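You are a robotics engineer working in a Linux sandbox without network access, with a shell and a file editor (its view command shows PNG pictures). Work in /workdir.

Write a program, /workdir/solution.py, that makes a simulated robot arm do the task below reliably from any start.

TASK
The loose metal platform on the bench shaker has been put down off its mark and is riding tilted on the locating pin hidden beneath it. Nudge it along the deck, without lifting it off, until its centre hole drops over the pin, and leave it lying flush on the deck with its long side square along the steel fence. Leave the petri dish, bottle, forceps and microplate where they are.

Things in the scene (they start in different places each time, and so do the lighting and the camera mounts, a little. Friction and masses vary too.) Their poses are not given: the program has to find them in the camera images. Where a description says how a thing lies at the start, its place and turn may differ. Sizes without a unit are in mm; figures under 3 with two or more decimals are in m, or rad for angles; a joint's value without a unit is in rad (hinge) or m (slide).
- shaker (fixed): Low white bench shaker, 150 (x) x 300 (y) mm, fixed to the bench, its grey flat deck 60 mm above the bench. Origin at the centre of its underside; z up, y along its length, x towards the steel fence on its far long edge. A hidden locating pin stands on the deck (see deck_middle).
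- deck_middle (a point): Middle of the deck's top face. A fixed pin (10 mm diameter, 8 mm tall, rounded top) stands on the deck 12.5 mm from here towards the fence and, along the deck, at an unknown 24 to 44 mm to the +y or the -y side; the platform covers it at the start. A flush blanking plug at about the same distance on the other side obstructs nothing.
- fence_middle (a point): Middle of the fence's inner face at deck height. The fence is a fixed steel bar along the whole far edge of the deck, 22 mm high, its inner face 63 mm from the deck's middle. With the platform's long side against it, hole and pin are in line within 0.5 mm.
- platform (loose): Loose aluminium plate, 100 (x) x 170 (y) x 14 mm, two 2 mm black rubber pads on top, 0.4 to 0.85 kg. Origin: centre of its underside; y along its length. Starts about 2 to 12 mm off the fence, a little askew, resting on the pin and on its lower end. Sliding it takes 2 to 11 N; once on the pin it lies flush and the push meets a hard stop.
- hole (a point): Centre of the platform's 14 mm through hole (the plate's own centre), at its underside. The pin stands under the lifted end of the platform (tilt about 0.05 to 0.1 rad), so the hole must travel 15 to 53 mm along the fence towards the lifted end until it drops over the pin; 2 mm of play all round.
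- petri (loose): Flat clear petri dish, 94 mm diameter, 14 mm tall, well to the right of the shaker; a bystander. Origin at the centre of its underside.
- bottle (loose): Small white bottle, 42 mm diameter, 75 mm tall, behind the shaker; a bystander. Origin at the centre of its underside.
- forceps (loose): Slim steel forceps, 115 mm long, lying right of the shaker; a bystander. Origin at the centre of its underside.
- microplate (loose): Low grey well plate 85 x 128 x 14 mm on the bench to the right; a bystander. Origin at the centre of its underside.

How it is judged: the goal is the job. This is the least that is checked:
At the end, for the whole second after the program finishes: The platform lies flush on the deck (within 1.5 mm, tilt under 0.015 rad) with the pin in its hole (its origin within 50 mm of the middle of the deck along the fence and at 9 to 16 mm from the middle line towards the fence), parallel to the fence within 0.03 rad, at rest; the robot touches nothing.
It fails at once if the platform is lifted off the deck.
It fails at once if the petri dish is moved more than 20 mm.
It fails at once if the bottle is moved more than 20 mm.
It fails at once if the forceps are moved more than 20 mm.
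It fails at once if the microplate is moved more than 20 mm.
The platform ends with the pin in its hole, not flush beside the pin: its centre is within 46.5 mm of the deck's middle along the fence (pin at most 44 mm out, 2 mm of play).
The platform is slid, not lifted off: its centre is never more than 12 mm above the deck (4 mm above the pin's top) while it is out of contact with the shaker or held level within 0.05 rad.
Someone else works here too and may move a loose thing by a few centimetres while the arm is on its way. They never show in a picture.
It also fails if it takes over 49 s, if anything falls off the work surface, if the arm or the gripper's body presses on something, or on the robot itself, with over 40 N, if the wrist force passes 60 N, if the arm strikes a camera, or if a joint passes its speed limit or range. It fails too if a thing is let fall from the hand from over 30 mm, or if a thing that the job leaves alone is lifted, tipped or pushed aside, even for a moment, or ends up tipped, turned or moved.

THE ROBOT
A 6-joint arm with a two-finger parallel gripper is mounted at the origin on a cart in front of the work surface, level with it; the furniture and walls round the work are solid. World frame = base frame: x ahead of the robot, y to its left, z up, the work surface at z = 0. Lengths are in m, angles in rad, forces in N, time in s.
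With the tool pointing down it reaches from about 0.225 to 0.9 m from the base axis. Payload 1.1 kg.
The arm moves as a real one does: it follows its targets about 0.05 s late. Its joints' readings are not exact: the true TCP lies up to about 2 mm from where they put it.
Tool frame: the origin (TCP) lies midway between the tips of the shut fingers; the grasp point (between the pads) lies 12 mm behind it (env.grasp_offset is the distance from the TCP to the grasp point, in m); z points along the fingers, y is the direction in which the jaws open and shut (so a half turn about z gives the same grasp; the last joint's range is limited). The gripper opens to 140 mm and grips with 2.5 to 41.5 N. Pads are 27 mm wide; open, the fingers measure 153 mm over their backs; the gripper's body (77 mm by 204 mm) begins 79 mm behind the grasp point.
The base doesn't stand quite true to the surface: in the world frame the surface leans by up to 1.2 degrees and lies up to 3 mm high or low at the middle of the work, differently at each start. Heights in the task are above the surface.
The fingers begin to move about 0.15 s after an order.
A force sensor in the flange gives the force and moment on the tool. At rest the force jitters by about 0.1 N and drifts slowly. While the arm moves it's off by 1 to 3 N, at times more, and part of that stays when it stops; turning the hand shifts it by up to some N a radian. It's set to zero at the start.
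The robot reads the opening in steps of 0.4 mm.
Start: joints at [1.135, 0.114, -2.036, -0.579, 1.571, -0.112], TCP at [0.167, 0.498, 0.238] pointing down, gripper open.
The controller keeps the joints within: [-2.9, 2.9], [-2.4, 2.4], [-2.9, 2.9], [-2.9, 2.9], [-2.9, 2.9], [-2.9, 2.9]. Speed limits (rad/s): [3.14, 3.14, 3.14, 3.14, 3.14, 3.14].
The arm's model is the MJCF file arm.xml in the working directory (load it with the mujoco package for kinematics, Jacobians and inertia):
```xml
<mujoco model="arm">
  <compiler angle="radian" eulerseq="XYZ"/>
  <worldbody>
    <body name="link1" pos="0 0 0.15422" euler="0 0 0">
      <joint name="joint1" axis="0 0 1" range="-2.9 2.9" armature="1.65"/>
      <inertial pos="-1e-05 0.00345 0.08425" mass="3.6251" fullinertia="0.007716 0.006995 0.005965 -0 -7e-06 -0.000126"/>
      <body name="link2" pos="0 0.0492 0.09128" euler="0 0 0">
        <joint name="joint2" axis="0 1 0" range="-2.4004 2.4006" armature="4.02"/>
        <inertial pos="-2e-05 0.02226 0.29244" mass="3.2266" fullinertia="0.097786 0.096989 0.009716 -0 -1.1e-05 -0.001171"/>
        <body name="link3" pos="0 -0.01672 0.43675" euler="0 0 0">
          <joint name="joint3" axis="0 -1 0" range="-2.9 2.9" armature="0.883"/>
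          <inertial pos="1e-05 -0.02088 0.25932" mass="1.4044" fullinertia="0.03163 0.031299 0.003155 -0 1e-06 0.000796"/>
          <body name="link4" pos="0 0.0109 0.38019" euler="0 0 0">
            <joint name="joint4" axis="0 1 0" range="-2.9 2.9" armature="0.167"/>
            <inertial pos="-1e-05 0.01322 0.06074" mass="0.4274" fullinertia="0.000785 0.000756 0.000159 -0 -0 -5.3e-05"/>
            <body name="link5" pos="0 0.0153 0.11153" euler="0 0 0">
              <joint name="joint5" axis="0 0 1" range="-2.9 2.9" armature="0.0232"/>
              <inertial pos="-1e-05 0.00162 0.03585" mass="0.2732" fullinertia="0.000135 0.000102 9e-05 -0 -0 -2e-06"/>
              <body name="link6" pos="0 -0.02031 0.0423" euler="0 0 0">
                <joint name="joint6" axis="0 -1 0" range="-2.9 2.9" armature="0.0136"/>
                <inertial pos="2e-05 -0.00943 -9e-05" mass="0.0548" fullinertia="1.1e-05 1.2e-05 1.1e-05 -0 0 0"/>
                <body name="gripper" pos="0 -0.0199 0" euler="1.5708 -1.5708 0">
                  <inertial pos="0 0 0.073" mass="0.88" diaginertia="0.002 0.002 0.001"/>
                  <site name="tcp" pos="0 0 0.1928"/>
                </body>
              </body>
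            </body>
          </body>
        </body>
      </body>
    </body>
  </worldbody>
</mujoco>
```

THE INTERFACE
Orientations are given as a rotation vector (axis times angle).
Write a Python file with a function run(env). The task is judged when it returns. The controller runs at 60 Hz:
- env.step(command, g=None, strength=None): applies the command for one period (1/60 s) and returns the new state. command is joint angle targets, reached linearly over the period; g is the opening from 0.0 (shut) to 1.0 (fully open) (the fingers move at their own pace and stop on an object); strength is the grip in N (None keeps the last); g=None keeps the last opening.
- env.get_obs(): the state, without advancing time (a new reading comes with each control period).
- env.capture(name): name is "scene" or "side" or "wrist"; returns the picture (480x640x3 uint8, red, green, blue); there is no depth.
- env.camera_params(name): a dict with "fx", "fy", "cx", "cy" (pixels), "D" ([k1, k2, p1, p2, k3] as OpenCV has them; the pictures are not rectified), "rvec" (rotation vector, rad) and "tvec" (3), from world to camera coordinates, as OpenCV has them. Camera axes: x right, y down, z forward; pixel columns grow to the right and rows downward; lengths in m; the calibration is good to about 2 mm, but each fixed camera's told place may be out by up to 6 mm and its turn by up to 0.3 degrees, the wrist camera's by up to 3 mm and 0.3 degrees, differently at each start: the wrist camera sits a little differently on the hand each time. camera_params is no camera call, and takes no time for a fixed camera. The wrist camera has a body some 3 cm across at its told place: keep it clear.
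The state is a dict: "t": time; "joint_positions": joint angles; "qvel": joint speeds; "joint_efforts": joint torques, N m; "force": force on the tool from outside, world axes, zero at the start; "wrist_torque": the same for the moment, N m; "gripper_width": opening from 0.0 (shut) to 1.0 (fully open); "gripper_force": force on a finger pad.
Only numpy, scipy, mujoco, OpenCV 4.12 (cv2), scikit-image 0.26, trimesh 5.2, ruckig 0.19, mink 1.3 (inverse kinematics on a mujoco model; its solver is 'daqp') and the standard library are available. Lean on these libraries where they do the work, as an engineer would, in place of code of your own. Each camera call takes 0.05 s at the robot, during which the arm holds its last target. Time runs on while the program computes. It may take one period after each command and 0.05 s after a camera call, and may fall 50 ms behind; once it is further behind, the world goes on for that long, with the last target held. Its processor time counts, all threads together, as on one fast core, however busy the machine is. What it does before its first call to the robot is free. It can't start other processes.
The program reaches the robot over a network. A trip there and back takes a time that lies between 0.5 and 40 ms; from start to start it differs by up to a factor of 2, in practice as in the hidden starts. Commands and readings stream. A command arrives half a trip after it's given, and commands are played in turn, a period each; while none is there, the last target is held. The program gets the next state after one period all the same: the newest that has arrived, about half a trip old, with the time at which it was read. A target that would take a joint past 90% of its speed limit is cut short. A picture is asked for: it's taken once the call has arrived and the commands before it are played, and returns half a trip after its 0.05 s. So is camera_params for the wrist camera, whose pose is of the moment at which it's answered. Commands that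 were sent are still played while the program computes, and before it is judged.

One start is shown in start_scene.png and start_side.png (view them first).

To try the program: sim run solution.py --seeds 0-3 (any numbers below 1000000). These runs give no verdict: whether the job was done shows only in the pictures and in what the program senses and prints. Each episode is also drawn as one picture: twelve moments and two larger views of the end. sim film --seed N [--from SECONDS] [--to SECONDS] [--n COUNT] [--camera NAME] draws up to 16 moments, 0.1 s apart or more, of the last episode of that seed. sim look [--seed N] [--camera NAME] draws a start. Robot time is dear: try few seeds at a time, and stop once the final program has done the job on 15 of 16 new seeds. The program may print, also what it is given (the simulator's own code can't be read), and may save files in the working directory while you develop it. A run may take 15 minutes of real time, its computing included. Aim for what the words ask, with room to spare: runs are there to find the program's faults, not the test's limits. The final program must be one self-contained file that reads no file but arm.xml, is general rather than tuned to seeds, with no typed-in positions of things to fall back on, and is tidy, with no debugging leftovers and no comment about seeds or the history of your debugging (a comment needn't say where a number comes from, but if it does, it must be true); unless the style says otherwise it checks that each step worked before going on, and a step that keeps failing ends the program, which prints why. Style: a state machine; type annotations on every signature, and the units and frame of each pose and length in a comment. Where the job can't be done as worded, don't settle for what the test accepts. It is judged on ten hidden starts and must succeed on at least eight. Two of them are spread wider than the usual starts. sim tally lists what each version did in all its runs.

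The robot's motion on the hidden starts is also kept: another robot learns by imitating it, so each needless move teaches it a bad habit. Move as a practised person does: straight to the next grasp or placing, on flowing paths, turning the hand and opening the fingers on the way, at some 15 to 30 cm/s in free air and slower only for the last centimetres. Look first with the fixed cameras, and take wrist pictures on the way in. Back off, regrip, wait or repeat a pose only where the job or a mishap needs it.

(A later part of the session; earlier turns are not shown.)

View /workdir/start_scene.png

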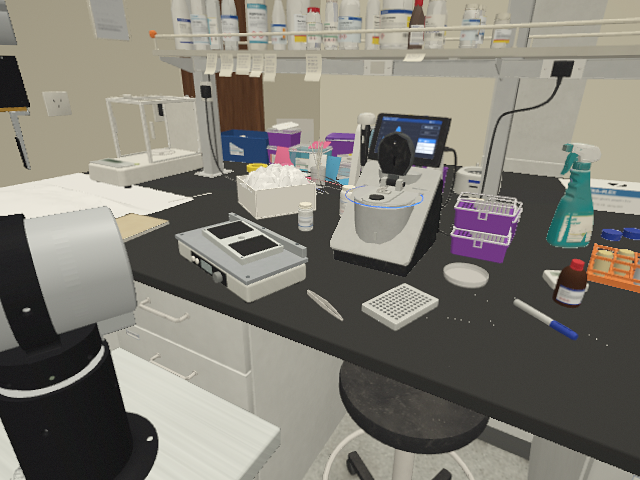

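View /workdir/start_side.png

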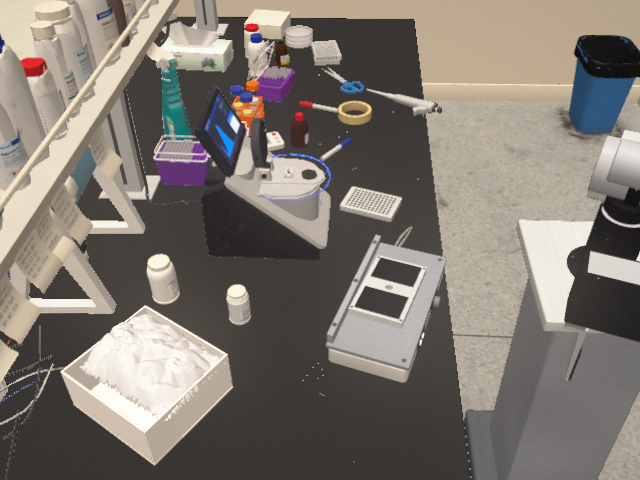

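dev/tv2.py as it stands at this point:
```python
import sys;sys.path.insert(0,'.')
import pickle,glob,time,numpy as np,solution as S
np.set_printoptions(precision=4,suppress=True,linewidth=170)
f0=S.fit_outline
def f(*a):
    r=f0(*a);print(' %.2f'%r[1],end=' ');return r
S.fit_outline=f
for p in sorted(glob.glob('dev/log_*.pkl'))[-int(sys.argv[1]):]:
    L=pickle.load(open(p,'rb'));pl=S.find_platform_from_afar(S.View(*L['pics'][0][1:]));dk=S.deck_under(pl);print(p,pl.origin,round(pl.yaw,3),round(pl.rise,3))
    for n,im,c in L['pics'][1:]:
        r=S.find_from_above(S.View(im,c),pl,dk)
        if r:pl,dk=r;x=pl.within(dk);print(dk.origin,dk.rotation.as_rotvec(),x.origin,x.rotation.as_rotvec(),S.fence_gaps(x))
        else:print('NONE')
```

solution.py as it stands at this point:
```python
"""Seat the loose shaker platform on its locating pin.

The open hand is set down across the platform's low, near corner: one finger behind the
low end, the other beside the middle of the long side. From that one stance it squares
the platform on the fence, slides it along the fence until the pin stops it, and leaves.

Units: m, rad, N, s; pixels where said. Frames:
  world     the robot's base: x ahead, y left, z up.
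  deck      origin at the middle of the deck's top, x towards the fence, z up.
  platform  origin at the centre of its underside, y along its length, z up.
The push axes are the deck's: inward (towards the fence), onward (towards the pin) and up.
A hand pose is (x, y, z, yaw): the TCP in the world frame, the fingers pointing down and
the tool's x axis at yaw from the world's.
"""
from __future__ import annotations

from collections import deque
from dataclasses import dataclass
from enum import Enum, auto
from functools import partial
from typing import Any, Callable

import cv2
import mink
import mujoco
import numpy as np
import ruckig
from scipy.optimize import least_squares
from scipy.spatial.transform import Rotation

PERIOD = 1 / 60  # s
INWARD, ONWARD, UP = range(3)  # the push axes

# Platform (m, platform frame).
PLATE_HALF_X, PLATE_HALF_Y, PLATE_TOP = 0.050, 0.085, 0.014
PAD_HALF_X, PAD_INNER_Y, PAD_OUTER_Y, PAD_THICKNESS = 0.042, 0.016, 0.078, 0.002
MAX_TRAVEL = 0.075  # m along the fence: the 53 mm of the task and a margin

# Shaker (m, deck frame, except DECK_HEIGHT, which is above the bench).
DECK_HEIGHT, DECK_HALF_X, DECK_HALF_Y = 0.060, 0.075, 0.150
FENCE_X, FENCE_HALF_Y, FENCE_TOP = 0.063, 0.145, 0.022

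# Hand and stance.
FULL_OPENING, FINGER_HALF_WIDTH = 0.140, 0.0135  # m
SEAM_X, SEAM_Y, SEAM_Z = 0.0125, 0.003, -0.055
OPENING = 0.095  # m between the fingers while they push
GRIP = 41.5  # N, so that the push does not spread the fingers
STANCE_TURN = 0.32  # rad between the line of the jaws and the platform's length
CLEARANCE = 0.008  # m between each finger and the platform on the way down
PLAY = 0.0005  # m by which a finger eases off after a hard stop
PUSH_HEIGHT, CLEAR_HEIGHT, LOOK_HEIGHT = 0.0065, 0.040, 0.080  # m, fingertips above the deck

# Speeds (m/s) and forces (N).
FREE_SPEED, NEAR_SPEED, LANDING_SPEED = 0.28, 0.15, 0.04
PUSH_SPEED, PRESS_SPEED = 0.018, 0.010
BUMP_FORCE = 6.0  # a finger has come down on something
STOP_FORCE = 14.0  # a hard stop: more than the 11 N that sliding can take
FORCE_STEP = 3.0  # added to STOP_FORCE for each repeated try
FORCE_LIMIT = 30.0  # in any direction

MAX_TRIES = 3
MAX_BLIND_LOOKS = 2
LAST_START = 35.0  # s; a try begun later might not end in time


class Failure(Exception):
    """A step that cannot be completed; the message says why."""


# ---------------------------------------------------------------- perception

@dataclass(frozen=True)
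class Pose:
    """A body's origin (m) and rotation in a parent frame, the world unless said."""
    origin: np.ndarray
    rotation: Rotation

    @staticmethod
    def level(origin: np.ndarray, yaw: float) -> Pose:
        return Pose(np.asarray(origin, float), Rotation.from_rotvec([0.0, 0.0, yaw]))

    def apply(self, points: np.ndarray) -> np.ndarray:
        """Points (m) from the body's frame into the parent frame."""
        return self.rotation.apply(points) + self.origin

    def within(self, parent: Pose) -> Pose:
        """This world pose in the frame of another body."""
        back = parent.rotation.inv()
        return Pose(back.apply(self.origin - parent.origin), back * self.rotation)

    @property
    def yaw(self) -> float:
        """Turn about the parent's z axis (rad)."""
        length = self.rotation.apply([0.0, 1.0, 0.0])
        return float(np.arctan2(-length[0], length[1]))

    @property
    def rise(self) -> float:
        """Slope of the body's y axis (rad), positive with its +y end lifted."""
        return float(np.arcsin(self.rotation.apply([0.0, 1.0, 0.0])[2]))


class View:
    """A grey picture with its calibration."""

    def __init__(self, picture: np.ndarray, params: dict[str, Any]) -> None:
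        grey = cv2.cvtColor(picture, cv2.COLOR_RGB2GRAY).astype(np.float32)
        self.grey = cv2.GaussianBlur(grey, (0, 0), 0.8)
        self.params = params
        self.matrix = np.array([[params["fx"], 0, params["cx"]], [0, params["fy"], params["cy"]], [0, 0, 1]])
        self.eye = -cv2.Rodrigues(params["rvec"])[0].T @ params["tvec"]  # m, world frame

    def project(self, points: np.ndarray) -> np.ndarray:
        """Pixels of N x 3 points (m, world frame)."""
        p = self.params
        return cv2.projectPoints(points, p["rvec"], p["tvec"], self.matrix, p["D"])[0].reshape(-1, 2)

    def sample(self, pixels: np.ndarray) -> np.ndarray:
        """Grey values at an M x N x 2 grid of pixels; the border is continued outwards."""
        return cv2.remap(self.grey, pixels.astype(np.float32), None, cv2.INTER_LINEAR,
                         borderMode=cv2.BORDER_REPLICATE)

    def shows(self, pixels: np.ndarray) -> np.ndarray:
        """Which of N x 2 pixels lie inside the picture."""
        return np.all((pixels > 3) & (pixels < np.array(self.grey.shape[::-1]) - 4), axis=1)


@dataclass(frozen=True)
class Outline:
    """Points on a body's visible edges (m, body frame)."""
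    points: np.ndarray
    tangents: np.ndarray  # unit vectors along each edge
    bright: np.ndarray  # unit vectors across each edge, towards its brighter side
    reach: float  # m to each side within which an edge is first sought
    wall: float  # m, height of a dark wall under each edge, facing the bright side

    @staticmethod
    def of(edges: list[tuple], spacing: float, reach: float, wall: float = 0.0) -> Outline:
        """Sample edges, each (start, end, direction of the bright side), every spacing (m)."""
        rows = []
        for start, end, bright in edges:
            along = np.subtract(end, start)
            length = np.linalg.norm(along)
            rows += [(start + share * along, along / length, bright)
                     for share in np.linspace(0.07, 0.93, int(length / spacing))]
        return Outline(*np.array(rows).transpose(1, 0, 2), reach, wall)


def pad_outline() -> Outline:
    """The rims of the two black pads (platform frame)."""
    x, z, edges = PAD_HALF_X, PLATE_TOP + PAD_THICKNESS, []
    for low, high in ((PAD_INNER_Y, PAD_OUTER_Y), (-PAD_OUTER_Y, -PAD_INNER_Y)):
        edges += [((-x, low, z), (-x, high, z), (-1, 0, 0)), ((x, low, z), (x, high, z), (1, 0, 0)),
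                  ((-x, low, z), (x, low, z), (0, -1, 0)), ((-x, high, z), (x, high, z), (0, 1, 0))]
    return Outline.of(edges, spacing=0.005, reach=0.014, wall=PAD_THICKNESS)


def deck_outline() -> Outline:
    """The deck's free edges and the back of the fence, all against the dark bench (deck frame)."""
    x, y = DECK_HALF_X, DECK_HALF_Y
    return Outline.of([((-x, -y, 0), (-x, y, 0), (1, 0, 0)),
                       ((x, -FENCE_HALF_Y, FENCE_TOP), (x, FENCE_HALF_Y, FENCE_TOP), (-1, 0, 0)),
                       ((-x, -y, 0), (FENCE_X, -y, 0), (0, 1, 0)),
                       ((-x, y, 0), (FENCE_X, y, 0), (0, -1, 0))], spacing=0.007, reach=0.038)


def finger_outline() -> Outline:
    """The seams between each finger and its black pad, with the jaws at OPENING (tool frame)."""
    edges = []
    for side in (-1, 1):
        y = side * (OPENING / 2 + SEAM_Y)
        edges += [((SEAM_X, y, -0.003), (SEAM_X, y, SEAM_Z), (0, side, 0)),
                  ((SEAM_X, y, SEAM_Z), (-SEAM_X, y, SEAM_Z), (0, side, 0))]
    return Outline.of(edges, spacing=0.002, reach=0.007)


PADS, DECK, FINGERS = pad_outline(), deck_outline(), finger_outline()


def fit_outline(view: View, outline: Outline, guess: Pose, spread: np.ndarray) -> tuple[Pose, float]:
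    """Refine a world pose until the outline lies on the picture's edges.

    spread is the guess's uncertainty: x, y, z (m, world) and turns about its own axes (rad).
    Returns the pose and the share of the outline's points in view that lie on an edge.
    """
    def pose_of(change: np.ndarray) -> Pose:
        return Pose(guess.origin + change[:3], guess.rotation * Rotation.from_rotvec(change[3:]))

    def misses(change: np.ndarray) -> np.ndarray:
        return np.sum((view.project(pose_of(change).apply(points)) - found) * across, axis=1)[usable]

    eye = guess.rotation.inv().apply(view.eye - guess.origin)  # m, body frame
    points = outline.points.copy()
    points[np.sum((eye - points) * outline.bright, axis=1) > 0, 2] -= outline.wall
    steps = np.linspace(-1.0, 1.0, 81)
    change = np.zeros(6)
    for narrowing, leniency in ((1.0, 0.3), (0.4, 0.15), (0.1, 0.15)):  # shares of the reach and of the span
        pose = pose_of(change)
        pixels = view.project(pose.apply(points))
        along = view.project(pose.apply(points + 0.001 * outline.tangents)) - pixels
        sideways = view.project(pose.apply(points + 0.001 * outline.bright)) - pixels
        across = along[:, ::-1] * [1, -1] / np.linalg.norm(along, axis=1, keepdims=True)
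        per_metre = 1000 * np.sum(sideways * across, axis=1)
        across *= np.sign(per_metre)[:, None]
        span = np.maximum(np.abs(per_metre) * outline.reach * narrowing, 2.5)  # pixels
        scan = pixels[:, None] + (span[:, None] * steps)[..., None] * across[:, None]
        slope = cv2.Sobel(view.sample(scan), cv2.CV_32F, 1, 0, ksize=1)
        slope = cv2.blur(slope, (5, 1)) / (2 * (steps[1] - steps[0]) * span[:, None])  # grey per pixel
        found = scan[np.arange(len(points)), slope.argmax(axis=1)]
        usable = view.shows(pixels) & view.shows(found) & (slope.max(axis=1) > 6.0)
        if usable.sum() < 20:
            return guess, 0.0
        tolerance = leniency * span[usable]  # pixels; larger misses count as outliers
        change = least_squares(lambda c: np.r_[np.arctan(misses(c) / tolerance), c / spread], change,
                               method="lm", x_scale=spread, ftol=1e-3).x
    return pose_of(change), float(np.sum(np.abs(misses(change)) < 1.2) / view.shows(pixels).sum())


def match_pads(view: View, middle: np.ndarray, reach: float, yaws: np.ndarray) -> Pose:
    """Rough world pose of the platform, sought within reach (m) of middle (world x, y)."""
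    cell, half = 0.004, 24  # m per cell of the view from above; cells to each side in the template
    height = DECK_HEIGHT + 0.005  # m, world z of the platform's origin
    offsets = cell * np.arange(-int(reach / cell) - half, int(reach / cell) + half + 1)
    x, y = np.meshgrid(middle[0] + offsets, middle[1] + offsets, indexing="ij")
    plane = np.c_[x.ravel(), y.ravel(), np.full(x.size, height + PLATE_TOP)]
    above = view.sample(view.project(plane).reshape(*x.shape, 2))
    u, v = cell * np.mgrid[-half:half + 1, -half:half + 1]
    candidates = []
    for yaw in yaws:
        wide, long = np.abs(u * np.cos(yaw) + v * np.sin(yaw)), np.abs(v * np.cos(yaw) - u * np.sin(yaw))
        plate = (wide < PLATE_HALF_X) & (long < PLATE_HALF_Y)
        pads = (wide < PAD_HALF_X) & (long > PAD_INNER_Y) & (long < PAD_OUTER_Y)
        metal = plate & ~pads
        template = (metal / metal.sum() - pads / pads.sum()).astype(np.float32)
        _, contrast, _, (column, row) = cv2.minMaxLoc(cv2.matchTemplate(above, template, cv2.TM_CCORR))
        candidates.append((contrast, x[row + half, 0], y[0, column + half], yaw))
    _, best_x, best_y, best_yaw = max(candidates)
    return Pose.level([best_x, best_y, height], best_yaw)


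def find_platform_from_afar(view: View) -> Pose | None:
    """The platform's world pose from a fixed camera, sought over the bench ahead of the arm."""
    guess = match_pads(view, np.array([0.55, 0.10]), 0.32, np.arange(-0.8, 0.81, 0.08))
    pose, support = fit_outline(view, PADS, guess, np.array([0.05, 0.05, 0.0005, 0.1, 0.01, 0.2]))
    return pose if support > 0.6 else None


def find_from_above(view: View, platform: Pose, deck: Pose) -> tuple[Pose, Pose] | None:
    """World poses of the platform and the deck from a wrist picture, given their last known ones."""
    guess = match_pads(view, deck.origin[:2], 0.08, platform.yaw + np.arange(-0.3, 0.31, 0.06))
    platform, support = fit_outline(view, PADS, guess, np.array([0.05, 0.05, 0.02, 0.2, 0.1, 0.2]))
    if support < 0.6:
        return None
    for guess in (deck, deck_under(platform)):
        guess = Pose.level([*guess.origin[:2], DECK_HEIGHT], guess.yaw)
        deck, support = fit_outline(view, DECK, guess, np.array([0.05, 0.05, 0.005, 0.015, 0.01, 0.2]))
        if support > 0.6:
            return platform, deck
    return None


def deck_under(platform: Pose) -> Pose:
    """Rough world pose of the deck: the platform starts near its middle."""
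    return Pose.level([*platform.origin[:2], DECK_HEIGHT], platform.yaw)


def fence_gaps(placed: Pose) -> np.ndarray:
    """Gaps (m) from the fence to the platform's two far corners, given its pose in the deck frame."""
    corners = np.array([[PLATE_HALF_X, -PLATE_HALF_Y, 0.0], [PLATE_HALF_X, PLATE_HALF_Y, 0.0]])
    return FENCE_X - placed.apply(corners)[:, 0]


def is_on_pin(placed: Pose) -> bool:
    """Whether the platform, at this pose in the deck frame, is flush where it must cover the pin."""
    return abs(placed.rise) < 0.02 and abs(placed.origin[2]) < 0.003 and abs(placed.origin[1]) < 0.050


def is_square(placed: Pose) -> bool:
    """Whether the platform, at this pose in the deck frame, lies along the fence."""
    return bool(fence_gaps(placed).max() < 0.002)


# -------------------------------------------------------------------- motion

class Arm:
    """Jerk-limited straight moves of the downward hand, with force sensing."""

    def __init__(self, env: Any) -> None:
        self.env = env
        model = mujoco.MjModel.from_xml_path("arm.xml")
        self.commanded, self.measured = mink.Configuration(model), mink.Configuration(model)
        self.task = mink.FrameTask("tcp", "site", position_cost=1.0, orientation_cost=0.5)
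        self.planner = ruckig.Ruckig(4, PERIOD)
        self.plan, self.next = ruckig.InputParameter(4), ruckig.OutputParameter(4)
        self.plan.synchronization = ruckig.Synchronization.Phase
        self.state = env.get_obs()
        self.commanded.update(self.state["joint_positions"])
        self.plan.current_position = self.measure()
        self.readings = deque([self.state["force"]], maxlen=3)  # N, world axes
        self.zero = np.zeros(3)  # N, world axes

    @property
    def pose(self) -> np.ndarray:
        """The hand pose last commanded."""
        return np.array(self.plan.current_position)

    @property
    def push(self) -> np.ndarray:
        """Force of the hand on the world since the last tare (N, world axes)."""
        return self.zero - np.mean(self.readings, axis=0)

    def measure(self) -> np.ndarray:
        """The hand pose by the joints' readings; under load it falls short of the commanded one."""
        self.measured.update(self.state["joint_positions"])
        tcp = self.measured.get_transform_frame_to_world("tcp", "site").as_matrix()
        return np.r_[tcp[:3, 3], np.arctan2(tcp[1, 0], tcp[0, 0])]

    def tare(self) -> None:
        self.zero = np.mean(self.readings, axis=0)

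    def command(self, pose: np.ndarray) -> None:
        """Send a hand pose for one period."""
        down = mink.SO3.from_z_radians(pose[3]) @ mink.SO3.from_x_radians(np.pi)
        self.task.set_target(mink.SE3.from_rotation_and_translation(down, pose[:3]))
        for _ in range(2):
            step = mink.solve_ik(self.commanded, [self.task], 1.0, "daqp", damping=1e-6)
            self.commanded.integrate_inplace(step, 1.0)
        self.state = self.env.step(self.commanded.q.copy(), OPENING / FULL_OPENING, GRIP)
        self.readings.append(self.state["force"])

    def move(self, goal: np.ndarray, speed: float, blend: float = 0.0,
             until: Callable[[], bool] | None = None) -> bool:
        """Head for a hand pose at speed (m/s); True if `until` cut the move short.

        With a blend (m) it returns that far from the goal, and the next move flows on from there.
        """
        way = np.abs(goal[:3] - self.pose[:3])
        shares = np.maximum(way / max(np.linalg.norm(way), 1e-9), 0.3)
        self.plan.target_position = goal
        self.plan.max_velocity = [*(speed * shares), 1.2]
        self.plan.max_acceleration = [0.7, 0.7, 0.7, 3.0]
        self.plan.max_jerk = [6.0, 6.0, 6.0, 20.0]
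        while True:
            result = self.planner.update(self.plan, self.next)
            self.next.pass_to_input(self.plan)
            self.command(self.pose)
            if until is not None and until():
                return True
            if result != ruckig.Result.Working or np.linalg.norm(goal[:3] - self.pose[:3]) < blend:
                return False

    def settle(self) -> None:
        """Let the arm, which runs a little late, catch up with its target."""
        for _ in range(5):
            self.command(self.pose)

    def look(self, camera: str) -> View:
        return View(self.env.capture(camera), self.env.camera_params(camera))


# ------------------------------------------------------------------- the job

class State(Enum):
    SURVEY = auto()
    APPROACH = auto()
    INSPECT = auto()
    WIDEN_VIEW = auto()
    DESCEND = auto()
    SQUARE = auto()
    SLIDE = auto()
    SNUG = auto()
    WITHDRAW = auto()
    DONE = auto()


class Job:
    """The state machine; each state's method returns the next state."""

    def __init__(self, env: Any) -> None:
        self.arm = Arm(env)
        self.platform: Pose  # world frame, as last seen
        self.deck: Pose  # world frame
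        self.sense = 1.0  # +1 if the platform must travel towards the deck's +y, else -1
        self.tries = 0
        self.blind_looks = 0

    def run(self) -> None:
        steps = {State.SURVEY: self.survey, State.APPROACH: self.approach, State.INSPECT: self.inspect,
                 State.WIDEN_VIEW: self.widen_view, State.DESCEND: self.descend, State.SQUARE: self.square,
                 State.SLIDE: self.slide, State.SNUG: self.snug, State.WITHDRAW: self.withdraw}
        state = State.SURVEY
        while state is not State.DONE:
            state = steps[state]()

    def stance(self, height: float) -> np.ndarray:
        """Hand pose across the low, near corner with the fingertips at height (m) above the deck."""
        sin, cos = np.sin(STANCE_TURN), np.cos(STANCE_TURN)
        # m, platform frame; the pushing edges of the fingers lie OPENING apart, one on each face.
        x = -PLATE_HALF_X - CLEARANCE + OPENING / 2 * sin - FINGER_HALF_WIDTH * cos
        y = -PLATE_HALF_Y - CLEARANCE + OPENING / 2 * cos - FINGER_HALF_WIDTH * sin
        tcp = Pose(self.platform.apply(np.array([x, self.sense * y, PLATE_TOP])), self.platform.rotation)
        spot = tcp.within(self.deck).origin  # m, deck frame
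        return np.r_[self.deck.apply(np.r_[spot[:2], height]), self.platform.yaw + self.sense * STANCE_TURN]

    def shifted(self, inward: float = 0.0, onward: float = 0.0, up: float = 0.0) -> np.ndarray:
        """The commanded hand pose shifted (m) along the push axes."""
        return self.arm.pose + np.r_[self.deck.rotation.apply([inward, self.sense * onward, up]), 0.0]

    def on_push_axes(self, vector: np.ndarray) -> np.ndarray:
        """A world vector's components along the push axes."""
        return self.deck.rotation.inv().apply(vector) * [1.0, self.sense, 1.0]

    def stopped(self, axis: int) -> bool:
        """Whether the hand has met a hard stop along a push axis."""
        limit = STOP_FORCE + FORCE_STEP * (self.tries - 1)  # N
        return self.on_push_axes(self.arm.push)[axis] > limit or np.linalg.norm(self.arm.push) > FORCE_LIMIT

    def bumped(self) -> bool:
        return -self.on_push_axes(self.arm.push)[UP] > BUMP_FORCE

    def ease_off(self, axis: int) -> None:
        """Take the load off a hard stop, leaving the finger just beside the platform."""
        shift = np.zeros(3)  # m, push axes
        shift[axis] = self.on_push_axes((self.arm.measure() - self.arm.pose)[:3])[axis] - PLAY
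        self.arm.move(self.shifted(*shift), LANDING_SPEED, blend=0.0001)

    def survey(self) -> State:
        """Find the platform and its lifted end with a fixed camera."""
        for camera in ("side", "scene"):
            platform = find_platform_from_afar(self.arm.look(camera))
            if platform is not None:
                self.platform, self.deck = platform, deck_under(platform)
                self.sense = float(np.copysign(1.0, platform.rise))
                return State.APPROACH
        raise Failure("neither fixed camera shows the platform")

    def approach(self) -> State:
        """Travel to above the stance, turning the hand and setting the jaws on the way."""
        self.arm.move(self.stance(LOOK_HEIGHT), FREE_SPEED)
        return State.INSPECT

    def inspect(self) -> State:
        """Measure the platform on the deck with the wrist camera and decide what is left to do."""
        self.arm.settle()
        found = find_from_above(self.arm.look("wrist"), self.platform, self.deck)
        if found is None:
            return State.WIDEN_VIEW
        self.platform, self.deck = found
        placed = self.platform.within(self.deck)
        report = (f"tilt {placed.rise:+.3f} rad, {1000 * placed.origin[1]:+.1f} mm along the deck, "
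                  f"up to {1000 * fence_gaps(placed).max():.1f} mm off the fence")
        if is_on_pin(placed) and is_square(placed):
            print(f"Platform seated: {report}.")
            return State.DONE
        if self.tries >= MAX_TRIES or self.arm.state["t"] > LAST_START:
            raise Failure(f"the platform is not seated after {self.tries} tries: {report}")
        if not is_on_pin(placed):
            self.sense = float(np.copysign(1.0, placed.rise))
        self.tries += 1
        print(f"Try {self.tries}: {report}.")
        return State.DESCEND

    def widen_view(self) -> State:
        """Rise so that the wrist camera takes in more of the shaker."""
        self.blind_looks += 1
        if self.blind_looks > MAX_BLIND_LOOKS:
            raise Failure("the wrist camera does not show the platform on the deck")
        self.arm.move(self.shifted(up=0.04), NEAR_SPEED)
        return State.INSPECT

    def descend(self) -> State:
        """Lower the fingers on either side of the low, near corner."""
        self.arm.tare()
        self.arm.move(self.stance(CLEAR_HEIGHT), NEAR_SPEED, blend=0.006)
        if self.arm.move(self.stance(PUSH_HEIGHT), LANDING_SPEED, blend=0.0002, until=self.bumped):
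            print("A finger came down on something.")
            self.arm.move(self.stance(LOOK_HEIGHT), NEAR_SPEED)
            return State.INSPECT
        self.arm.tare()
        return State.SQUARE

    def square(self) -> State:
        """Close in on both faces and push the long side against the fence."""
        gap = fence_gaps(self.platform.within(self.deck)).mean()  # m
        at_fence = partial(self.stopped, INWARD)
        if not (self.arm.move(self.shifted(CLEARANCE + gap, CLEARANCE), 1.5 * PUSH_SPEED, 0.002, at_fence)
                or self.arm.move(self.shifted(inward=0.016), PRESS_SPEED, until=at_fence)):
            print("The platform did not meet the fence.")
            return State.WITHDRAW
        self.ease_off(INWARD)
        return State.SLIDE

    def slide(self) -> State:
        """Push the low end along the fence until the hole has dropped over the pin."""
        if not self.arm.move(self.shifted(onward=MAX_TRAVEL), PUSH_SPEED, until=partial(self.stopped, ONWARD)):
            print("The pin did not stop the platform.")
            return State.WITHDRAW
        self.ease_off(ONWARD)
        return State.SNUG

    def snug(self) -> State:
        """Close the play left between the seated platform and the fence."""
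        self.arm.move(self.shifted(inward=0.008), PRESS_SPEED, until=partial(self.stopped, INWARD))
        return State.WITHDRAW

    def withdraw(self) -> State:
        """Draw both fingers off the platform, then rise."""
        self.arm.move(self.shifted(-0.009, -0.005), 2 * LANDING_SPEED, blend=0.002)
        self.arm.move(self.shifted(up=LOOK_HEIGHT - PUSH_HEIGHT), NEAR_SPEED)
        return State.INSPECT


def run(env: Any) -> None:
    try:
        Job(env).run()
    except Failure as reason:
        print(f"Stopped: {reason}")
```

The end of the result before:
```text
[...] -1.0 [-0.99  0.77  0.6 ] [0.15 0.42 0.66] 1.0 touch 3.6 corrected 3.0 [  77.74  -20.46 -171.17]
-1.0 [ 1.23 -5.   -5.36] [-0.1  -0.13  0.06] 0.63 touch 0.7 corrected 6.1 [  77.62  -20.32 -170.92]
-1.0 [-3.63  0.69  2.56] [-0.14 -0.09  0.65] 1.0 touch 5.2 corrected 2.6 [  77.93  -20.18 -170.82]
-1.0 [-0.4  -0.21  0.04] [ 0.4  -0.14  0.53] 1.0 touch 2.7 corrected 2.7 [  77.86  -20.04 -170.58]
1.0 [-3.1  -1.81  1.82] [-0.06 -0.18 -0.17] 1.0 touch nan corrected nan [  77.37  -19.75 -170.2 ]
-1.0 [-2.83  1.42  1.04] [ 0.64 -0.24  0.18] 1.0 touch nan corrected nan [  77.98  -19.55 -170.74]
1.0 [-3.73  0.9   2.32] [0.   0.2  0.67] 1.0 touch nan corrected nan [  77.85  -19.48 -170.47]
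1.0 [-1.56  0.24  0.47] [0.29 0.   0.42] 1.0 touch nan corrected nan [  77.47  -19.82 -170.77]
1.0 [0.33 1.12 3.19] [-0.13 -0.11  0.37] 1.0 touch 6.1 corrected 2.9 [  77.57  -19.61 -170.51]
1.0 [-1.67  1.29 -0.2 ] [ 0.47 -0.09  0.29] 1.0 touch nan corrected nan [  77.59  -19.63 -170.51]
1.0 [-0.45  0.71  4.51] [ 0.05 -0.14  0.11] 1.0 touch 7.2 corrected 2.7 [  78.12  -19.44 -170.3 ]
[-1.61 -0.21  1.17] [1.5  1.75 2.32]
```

```bash
cd /workdir; python - <<'E'
import pickle,glob,cv2,numpy as np,solution as S
from scipy.spatial.transform import Rotation as Rot
L=pickle.load(open(sorted(glob.glob('dev/touch_*.pkl'))[3],'rb'));print(L['h'],L['o'],L['r'])
im=cv2.resize(L['im'],None,fx=2,fy=2)[...,::-1].copy();v=S.View(L['im'],L['c'])
for u in v.project(S.Pose(L['o'],Rot.from_rotvec(L['r'])).apply(S.DECK.points)):cv2.circle(im,tuple((u*2).astype(int)),2,(0,0,255))
cv2.imwrite('dev/f.png',im)
E
```

View /workdir/dev/f.png

```text
[-0.07593651  0.04860736  0.00073445] [0.46146327 0.22284222 0.06002601] [0.00676096 0.00517095 0.17776575]
```

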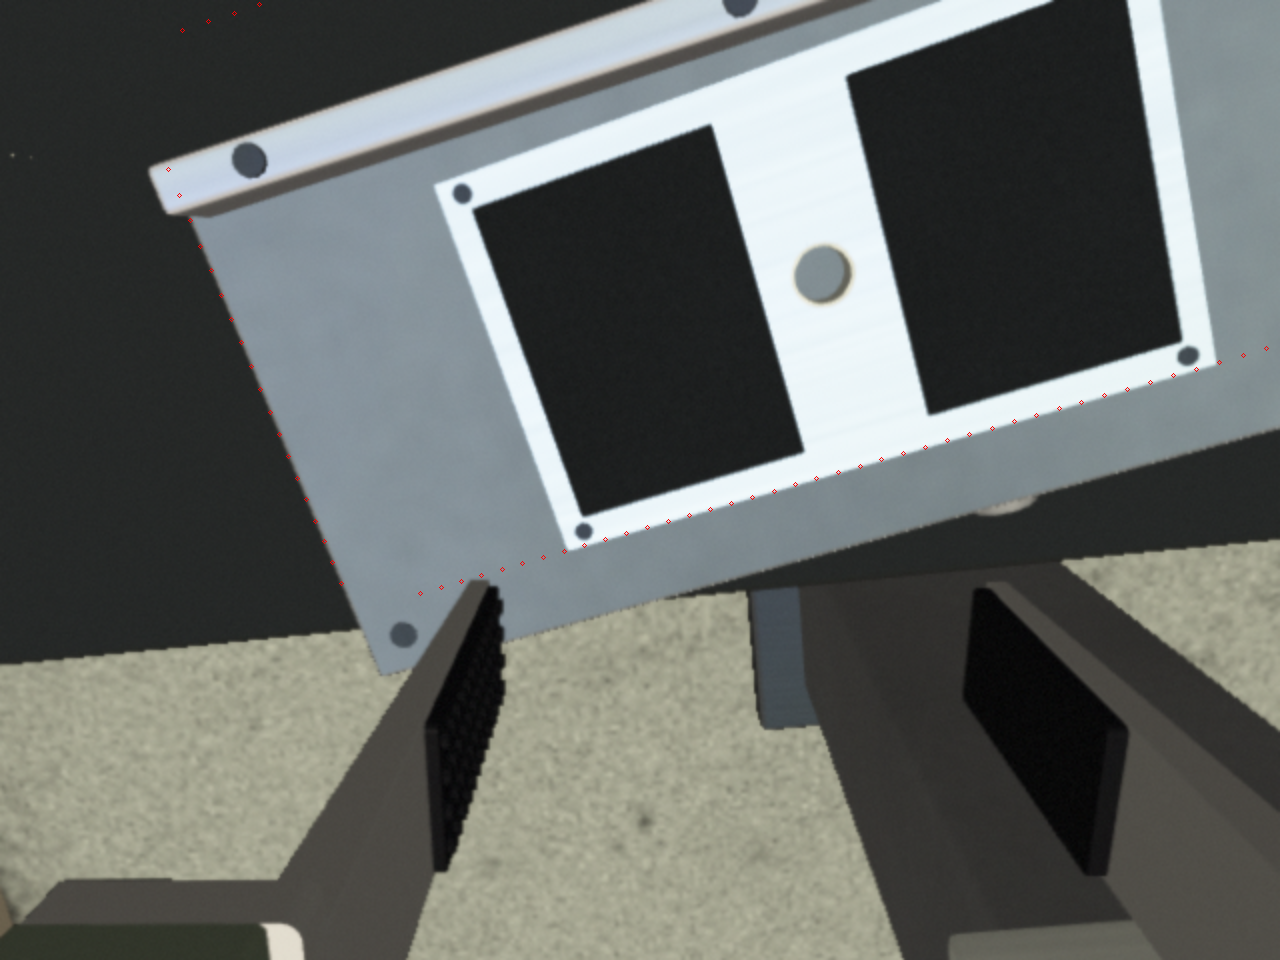

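```bash
cd /workdir; python - <<'E'
s=open('solution.py').read()
def rep(a,b):
    global s
    assert s.count(a)==1,a
    s=s.replace(a,b)
def between(a,b,new):
    global s
    i=s.index(a);j=s.index(b,i);s=s[:i]+new+s[j:]
between("# Hand and stance.","MAX_TRIES =",'''# Hand (m, tool frame), the seam and the overhang as measured with the wrist camera and by touch.
FULL_OPENING, FINGER_HALF_WIDTH = 0.140, 0.0135
SEAM_X, SEAM_Y, SEAM_Z = 0.011, 0.003, -0.054  # upper corner of a finger pad's back; y from its face
TIP_OVERHANG = 0.004  # the fingertips touch down this far beyond the TCP

# Stance.
OPENING = 0.095  # m between the fingers while they push
GRIP = 41.5  # N, so that the push does not spread the fingers
STANCE_TURN = 0.32  # rad between the line of the jaws and the platform's length
CLEARANCE = 0.008  # m between each finger and the platform on the way down
PLAY = 0.0005  # m by which a finger eases off after a hard stop
PUSH_HEIGHT, CLEAR_HEIGHT, LOOK_HEIGHT = 0.006, 0.032, 0.085  # m, fingertips above the deck

# Speeds (m/s) and forces (N).
FREE_SPEED, NEAR_SPEED, EASE_SPEED = 0.28, 0.15, 0.05
CLOSING_SPEED, PUSH_SPEED, PRESS_SPEED = 0.025, 0.018, 0.010
BUMP_FORCE = 5.0  # a finger has come down on something
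STOP_FORCE = 13.0  # a hard stop: more than the 11 N that sliding can take
FORCE_STEP = 3.0  # added to STOP_FORCE for each repeated try

''')
between("class View:","    def sample",'''class View:
    """A grey picture with its calibration."""

    def __init__(self, picture: np.ndarray, params: dict[str, Any]) -> None:
        grey = cv2.cvtColor(picture, cv2.COLOR_RGB2GRAY).astype(np.float32)
        self.grey = cv2.GaussianBlur(grey, (0, 0), 0.8)
        self.matrix = np.array([[params["fx"], 0, params["cx"]], [0, params["fy"], params["cy"]], [0, 0, 1]])
        self.distortion = params["D"]
        self.to_camera = Rotation.from_rotvec(params["rvec"])
        self.eye = -self.to_camera.inv().apply(params["tvec"])  # m, world frame

    def project(self, points: np.ndarray) -> np.ndarray:
        """Pixels of N x 3 points (m, world frame)."""
        return cv2.projectPoints(points - self.eye, self.to_camera.as_rotvec(), np.zeros(3),
                                 self.matrix, self.distortion)[0].reshape(-1, 2)

''')
between("def deck_outline","def finger_outline",'''def deck_outlines() -> tuple[Outline, Outline]:
    """The deck's rim (deck frame): the part to seek it by, and the whole to refine it with.

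    The near edge is left out of the first, as it may be seen against the floor, not the dark bench.
    """
    x, y = DECK_HALF_X, DECK_HALF_Y
    rear = [((x, -FENCE_HALF_Y, FENCE_TOP), (x, FENCE_HALF_Y, FENCE_TOP), (-1, 0, 0)),
            ((-x, -y, 0), (FENCE_X, -y, 0), (0, 1, 0)), ((-x, y, 0), (FENCE_X, y, 0), (0, -1, 0))]
    near = [((-x, -y, 0), (-x, y, 0), (1, 0, 0))]
    return Outline.of(rear, spacing=0.005, reach=0.038), Outline.of(rear + near, spacing=0.007, reach=0.005)


''')
rep("PADS, DECK, FINGERS = pad_outline(), deck_outline(), finger_outline()","PADS, FINGERS = pad_outline(), finger_outline()\nDECK_REAR, DECK_RIM = deck_outlines()")
rep("spacing=0.002, reach=0.007","spacing=0.002, reach=0.006")
rep('''    for narrowing, leniency in ((1.0, 0.3), (0.4, 0.15), (0.1, 0.15)):  # shares of the reach and of the span
''','''    # Wide scans go by brightness ratio, which favours edges against black; the last is unbiased.
    for narrowing, leniency, by_ratio in ((1.0, 0.3, True), (0.4, 0.15, True), (0.1, 0.15, False)):
''')
rep('''        slope = cv2.Sobel(view.sample(scan), cv2.CV_32F, 1, 0, ksize=1)
        slope = cv2.blur(slope, (5, 1)) / (2 * (steps[1] - steps[0]) * span[:, None])  # grey per pixel
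        found = scan[np.arange(len(points)), slope.argmax(axis=1)]
        usable = view.shows(pixels) & view.shows(found) & (slope.max(axis=1) > 6.0)
''','''        grey = cv2.blur(view.sample(scan), (5, 1))
        slope = np.gradient(grey, steps, axis=1) / span[:, None]  # grey levels per pixel
        best = np.arange(len(points)), np.argmax(slope / (grey + 10) if by_ratio else slope, axis=1)
        found = scan[best]
        usable = view.shows(pixels) & view.shows(found) & (slope[best] > 4.0)
''')
between("def find_from_above","def fence_gaps",'''def calibrate_on_fingers(view: View, tool: Pose) -> None:
    """Correct the wrist camera's place so that it sees the fingers at the tool's world pose."""
    seen, support = fit_outline(view, FINGERS, tool, np.array([0.01, 0.01, 0.01, 0.001, 0.001, 0.001]))
    if support > 0.85:
        view.eye = view.eye - (seen.origin - tool.origin)
    else:
        print("The fingers are not clear in the picture; using the wrist camera's told place.")


def find_from_above(view: View, platform: Pose, deck: Pose) -> tuple[Pose, Pose] | None:
    """World poses of the platform and the deck from a wrist picture, given their last known ones."""
    guess = match_pads(view, deck.origin[:2], 0.08, platform.yaw + np.arange(-0.3, 0.31, 0.06))
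    platform, support = fit_outline(view, PADS, guess, np.array([0.05, 0.05, 0.02, 0.2, 0.1, 0.2]))
    if support < 0.6:
        return None
    under = deck_under(platform)
    spread = np.array([0.05, 0.05, 0.003, 0.015, 0.01, 0.2])
    for guess in (Pose.level([*deck.origin[:2], under.origin[2]], deck.yaw), under):
        deck, support = fit_outline(view, DECK_REAR, guess, spread)
        if support > 0.7 and fence_gaps(platform.within(deck)).min() > -0.003:
            return platform, fit_outline(view, DECK_RIM, Pose.level(deck.origin, deck.yaw), spread)[0]
    return None


def deck_under(platform: Pose) -> Pose:
    """Rough world pose of the deck: the platform starts near its middle, its low end resting on it."""
    return Pose.level(platform.origin - [0.0, 0.0, PLATE_HALF_Y * abs(platform.rise)], platform.yaw)


''')
rep("        self.plan.current_position = self.measure()\n","        self.plan.current_position = [*self.tool.origin, self.tool.yaw - np.pi]\n")
between("    def measure(self)","    def tare",'''    @property
    def tool(self) -> Pose:
        """The tool's world pose by the joints' readings; under load it falls short of the command."""
        self.measured.update(self.state["joint_positions"])
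        tcp = self.measured.get_transform_frame_to_world("tcp", "site")
        return Pose(tcp.translation(), Rotation.from_matrix(tcp.rotation().as_matrix()))

''')
rep("        self.plan.current_position = [*self.tool.origin, self.tool.yaw - np.pi]\n","""        heading = self.tool.rotation.apply([1.0, 0.0, 0.0])
        self.plan.current_position = [*self.tool.origin, np.arctan2(heading[1], heading[0])]
""")
rep("        self.plan.max_jerk = [6.0, 6.0, 6.0, 20.0]\n","        self.plan.max_jerk = [6.0 if speed > EASE_SPEED else 20.0] * 3 + [20.0]  # brisker in contact\n")
rep("np.r_[spot[:2], height]), self.platform.yaw + self.sense * STANCE_TURN]","np.r_[spot[:2], height + TIP_OVERHANG]),\n                     self.platform.yaw + self.sense * STANCE_TURN]")
rep('''        tcp = Pose(self.platform.apply(np.array([x, self.sense * y, PLATE_TOP])), self.platform.rotation)
        spot = tcp.within(self.deck).origin  # m, deck frame
''','''        spot = self.platform.within(self.deck).apply(np.array([x, self.sense * y, PLATE_TOP]))  # m, deck frame
''')
between("    def stopped","    def survey",'''    def offset_from(self, pose: np.ndarray) -> np.ndarray:
        """How far the hand really is from a hand pose (m, push axes)."""
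        return self.on_push_axes(self.arm.tool.origin - pose[:3])

    def stopped(self, axis: int) -> bool:
        """Whether the hand has met a hard stop along a push axis, or is jammed in any direction."""
        limit = STOP_FORCE + FORCE_STEP * (self.tries - 1)  # N
        return self.on_push_axes(self.arm.push)[axis] > limit or np.linalg.norm(self.arm.push) > 1.4 * limit

    def bumped(self) -> bool:
        return -self.on_push_axes(self.arm.push)[UP] > BUMP_FORCE

    def ease_off(self, axis: int, margin: float) -> None:
        """Take the load off along a push axis: go to where the hand really is, plus margin (m)."""
        shift = np.zeros(3)  # m, push axes
        shift[axis] = self.offset_from(self.arm.pose)[axis] + margin
        self.arm.move(self.shifted(*shift), EASE_SPEED, blend=0.0001)

''')
rep('''        found = find_from_above(self.arm.look("wrist"), self.platform, self.deck)
''','''        view = self.arm.look("wrist")
        calibrate_on_fingers(view, self.arm.tool)
        found = find_from_above(view, self.platform, self.deck)
''')
between("    def descend","    def snug",'''    def descend(self) -> State:
        """Lower the fingers on either side of the low, near corner."""
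        goal = self.stance(PUSH_HEIGHT)
        self.arm.move(self.stance(CLEAR_HEIGHT), NEAR_SPEED, blend=0.004)
        self.arm.tare()
        if not self.arm.move(goal, CLOSING_SPEED, until=self.bumped):
            self.arm.settle()
        if self.bumped():
            on_deck = self.offset_from(goal)[UP] < 0.004
            print(f"A finger came down on {'the deck' if on_deck else 'the platform'}.")
            self.ease_off(UP, 0.004)
            if not on_deck:
                self.arm.move(self.stance(LOOK_HEIGHT), NEAR_SPEED)
                return State.INSPECT
            self.arm.settle()
        self.arm.tare()
        return State.SQUARE

    def square(self) -> State:
        """Close in on both faces and push the long side against the fence."""
        gap = fence_gaps(self.platform.within(self.deck)).mean()  # m
        goal = self.shifted(CLEARANCE + gap, CLEARANCE)
        at_fence = partial(self.stopped, INWARD)
        stopped = (self.arm.move(goal, CLOSING_SPEED, blend=0.001, until=at_fence)
                   or self.arm.move(self.shifted(inward=0.016), PRESS_SPEED, until=at_fence))
        if not stopped or self.offset_from(goal)[INWARD] < -0.005:
            print("The platform did not meet the fence where it should.")
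            return State.WITHDRAW
        self.ease_off(INWARD, -PLAY)
        return State.SLIDE

    def slide(self) -> State:
        """Push the low end along the fence until the hole has dropped over the pin."""
        travel = MAX_PIN_OFFSET + 0.016 - self.sense * self.platform.within(self.deck).origin[1]  # m
        if not self.arm.move(self.shifted(onward=travel), PUSH_SPEED, until=partial(self.stopped, ONWARD)):
            print("The pin did not stop the platform.")
            return State.WITHDRAW
        self.ease_off(ONWARD, -2 * PLAY)
        return State.SNUG

''')
rep("        travel = MAX_PIN_OFFSET + 0.016 - self.sense * self.platform.within(self.deck).origin[1]  # m\n","""        start = self.sense * self.platform.within(self.deck).origin[1]  # m onward of the deck's middle
        travel = MAX_PIN_OFFSET - start + 0.016  # m, with room for the hole's play and the arm's give
""")
rep("MAX_TRAVEL = 0.075  # m along the fence: the 53 mm of the task and a margin\n","")
rep("0.063, 0.145, 0.022\n","0.063, 0.145, 0.022\nMAX_PIN_OFFSET = 0.044  # along y, to either side\n")
rep("abs(placed.origin[1]) < 0.050","abs(placed.origin[1]) < MAX_PIN_OFFSET + 0.004")
rep("    return abs(placed.rise) < 0.02 and abs(placed.origin[2]) < 0.003 and abs","    flush = abs(placed.rise) < 0.02 and abs(placed.origin[2]) < 0.003\n    return flush and abs")
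rep("2 * LANDING_SPEED, blend=0.002","EASE_SPEED, blend=0.001")
rep("A hand pose is","A hand pose is")
rep("The push axes","  tool      origin at the TCP, z along the fingers, y along the jaws' travel.\nThe push axes")
open('solution.py','w').write(s)
E
cat > dev/tv3.py <<'E'
import sys;sys.path.insert(0,'.')
import pickle,glob,time,numpy as np,solution as S,cv2,mujoco
from scipy.spatial.transform import Rotation as Rot
np.set_printoptions(precision=1,suppress=True,linewidth=190)
m=mujoco.MjModel.from_xml_path('arm.xml');d=mujoco.MjData(m)
def fk(q):d.qpos[:]=q;mujoco.mj_kinematics(m,d);return S.Pose(d.site_xpos[0].copy(),Rot.from_matrix(d.site_xmat[0].reshape(3,3)))
f0=S.fit_outline;quiet=False
def f(*a):
    r=f0(*a)
    if not quiet:print('%.2f'%r[1],end=' ')
    return r
S.fit_outline=f;rng=np.random.default_rng(0)
def go(im,c,tool,pl,dk):
    global quiet
    t=time.process_time();v=S.View(im,c);e=v.eye;S.calibrate_on_fingers(v,tool);r=S.find_from_above(v,pl,dk);t=time.process_time()-t
    if not r:print('NONE');return pl,dk
    x=r[0].within(r[1]);print('cam',(v.eye-e)*1e3,'deck',r[1].rotation.as_rotvec()[:2]*1e3,'pl',x.origin*1e3,x.rotation.as_rotvec()*1e3,S.fence_gaps(x)*1e3,'t%.2f'%t,end=' ')
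    quiet=True;bad=0
    for k in range(6):
        g=S.Pose.level(r[1].origin+rng.uniform(-1,1,3)*[.028,.028,0],r[1].yaw+rng.uniform(-.12,.12));q=S.find_from_above(v,g,g)
        bad+=100 if q is None else np.linalg.norm(q[1].origin-r[1].origin)>.002
    quiet=False;print('bad',bad,end=' ')
    return r
if len(sys.argv)<2:
  for p in sorted(glob.glob('dev/touch_*.pkl')):
    L=pickle.load(open(p,'rb'));g=S.Pose.level(L['o']+[-.01,0,0],L['r'][2]);pl,dk=go(L['im'],L['c'],fk(L['q']),g,g)
    print('tip %.1f'%(1e3*(dk.rotation.inv().apply(L['tcp'][:3]-dk.origin)[2]-S.TIP_OVERHANG)))
for p in sorted(glob.glob('dev/log_*.pkl'))[-int((sys.argv+[0])[1]):]:
    L=pickle.load(open(p,'rb'));pl=S.find_platform_from_afar(S.View(*L['pics'][0][1:]));dk=S.deck_under(pl);print(p,pl.origin*1e3,round(pl.yaw,3),round(pl.rise,3))
    for (n,im,c),i in zip(L['pics'][1:],[i for n,i in L['marks'] if n=='inspect']):
        pl,dk=go(im,c,fk(L['rows'][i+4][1]['joint_positions']),pl,dk);print()
E
OMP_NUM_THREADS=1 python dev/tv3.py
```

```text
1.00 0.90 1.00 0.95 cam [-0.7 -0.6 -0.1] deck [13.8 -6. ] pl [ 4.4 -4.1  6.8] [-78.7  -1.6  -2.3] [8.8 8.4] t0.10 bad 0 tip 0.3
1.00 0.90 1.00 0.94 cam [ 0.2 -2.4  2.3] deck [4.1 6.2] pl [4.9 1.3 5.8] [-70.7  -0.2  24.6] [ 6.1 10.3] t0.09 bad 0 tip -0.7
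1.00 0.87 1.00 0.94 cam [-0.4  0.8 -0.4] deck [-9.2  8.2] pl [ 3.4 -8.1  6.3] [-71.9  -7.   36.7] [ 6.5 12.7] t0.09 bad 1 tip 0.1
1.00 0.94 0.96 0.81 cam [ 0.7 -1.4 -0.1] deck [-5.   6.5] pl [ 4.5 -5.2  6.5] [-72.3  -9.4  24.5] [ 6.5 10.6] t0.10 bad 0 tip -0.1
1.00 0.90 0.93 0.95 cam [ 2.1 -0.7  1.5] deck [-11.3  -3.7] pl [5.5 2.3 7.2] [-77.1 -11.8 -30.1] [10.1  4.9] t0.10 bad 0 tip -0.3
1.00 0.98 0.98 0.95 cam [-1.   0.4 -0.9] deck [ -9.1 -10.1] pl [ 5.6 -6.6  7.5] [-80.5  -9.6 -10. ] [8.3 6.5] t0.10 bad 0 tip -0.4
1.00 dev/log_1799215092_509_258.pkl [531.3 208.6  64.7] 0.273 0.077
1.00 1.00 0.90 0.92 cam [ 1.9 -1.3  0.4] deck [-0.3 15.4] pl [ 5.7 -2.3  6.6] [ 65.5   5.6 -14.6] [8.5 6. ] t0.11 bad 0 
1.00 1.00 0.96 0.94 cam [ 1.9 -1.1  1.2] deck [-2.3 12.1] pl [13.1 34.   0.5] [ 3.1  5.2 -1.2] [-0.  -0.2] t0.09 bad 0 
0.99 dev/log_1799215093_501_141.pkl [506.5 151.7  64.8] -0.285 -0.039
1.00 0.86 1.00 0.97 cam [ 1.5 -0.1 -0.1] deck [9.6 0.8] pl [3.1 5.4 6. ] [-69.2  -5.4  17.1] [ 8.5 11.3] t0.09 bad 0 
1.00 0.87 1.00 0.91 cam [ 1.9 -0.1  0.9] deck [10.7 -2.6] pl [ 13.1 -35.2   0.3] [-6.6 -3.7  1.4] [-0.2  0.1] t0.10 bad 0 
1.00 dev/log_1799215093_595_316.pkl [595.  272.7  64.7] -0.264 0.093
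1.00 0.99 0.95 0.94 cam [2.1 0.4 1.1] deck [11.5 -7. ] pl [ 3.8 -1.   5.9] [62.9 -1.2 -3. ] [9.4 8.9] t0.11 bad 0 
1.00 1.00 0.96 0.92 cam [2.2 0.5 1.7] deck [ 7.5 -6.5] pl [13.2 40.4  0.4] [  1.7 -10.5  -0. ] [-0.2 -0.2] t0.10 bad 0 
0.98 dev/log_1799215213_454_126.pkl [461.2 125.8  64.8] 0.069 0.077
1.00 0.99 0.89 0.92 cam [-0.5 -0.2 -0.5] deck [  5.1 -20.1] pl [ 5.6 -1.   6.2] [60.4 -3.  23.9] [5.4 9.5] t0.10 bad 0 
1.00 0.99 0.92 0.93 cam [-0.1  0.   0.7] deck [  2.6 -23. ] pl [13.1 34.8  0.4] [-2.3  1.  -0.1] [-0.1 -0.1] t0.09 bad 0 
0.99 dev/log_1799215213_530_215.pkl [533.4 214.   64.8] -0.102 0.094
0.83 The fingers are not clear in the picture; using the wrist camera's told place.
0.99 0.87 0.90 cam [0. 0. 0.] deck [16.5 -2.4] pl [ 4.3 -0.8  6.1] [65.1 -3.6 35.1] [ 5.7 11.7] t0.10 bad 0 
0.83 The fingers are not clear in the picture; using the wrist camera's told place.
0.94 0.94 0.90 cam [0. 0. 0.] deck [13.5 -2.4] pl [12.9 33.8  0. ] [8.4 6.7 1.4] [-0.   0.2] t0.10 bad 0 
1.00 dev/log_1799215214_479_216.pkl [487.5 208.7  64.9] -0.056 0.067
1.00 1.00 0.90 0.92 cam [-0.5  0.6 -1.4] deck [ 0.6 18. ] pl [ 7.3 -7.7  6. ] [66.  -3.  28.6] [3.3 8.2] t0.08 bad 0 
1.00 1.00 0.93 0.91 cam [-0.3  0.9 -0.4] deck [0.5 8.7] pl [13.  38.9  0. ] [-0.5  4.7  0.3] [-0.1 -0. ] t0.07 bad 0 
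1.00 dev/log_1799215215_546_223.pkl [553.4 217.1  64.7] -0.226 -0.072
1.00 0.99 1.00 0.95 cam [-0.8  0.5  3.2] deck [-7.5  9.8] pl [ 5.5 -1.3  6.7] [-74.7  -9.1  36.9] [ 4.4 10.6] t0.07 bad 0 
1.00 0.86 0.76 0.37 cam [-0.8  0.5  3.7] deck [ 3.  27.8] pl [  4.5 -61.2  -4.7] [ 52.9 -29.4  21.9] [ 6.6 10.4] t0.09 bad 2
```

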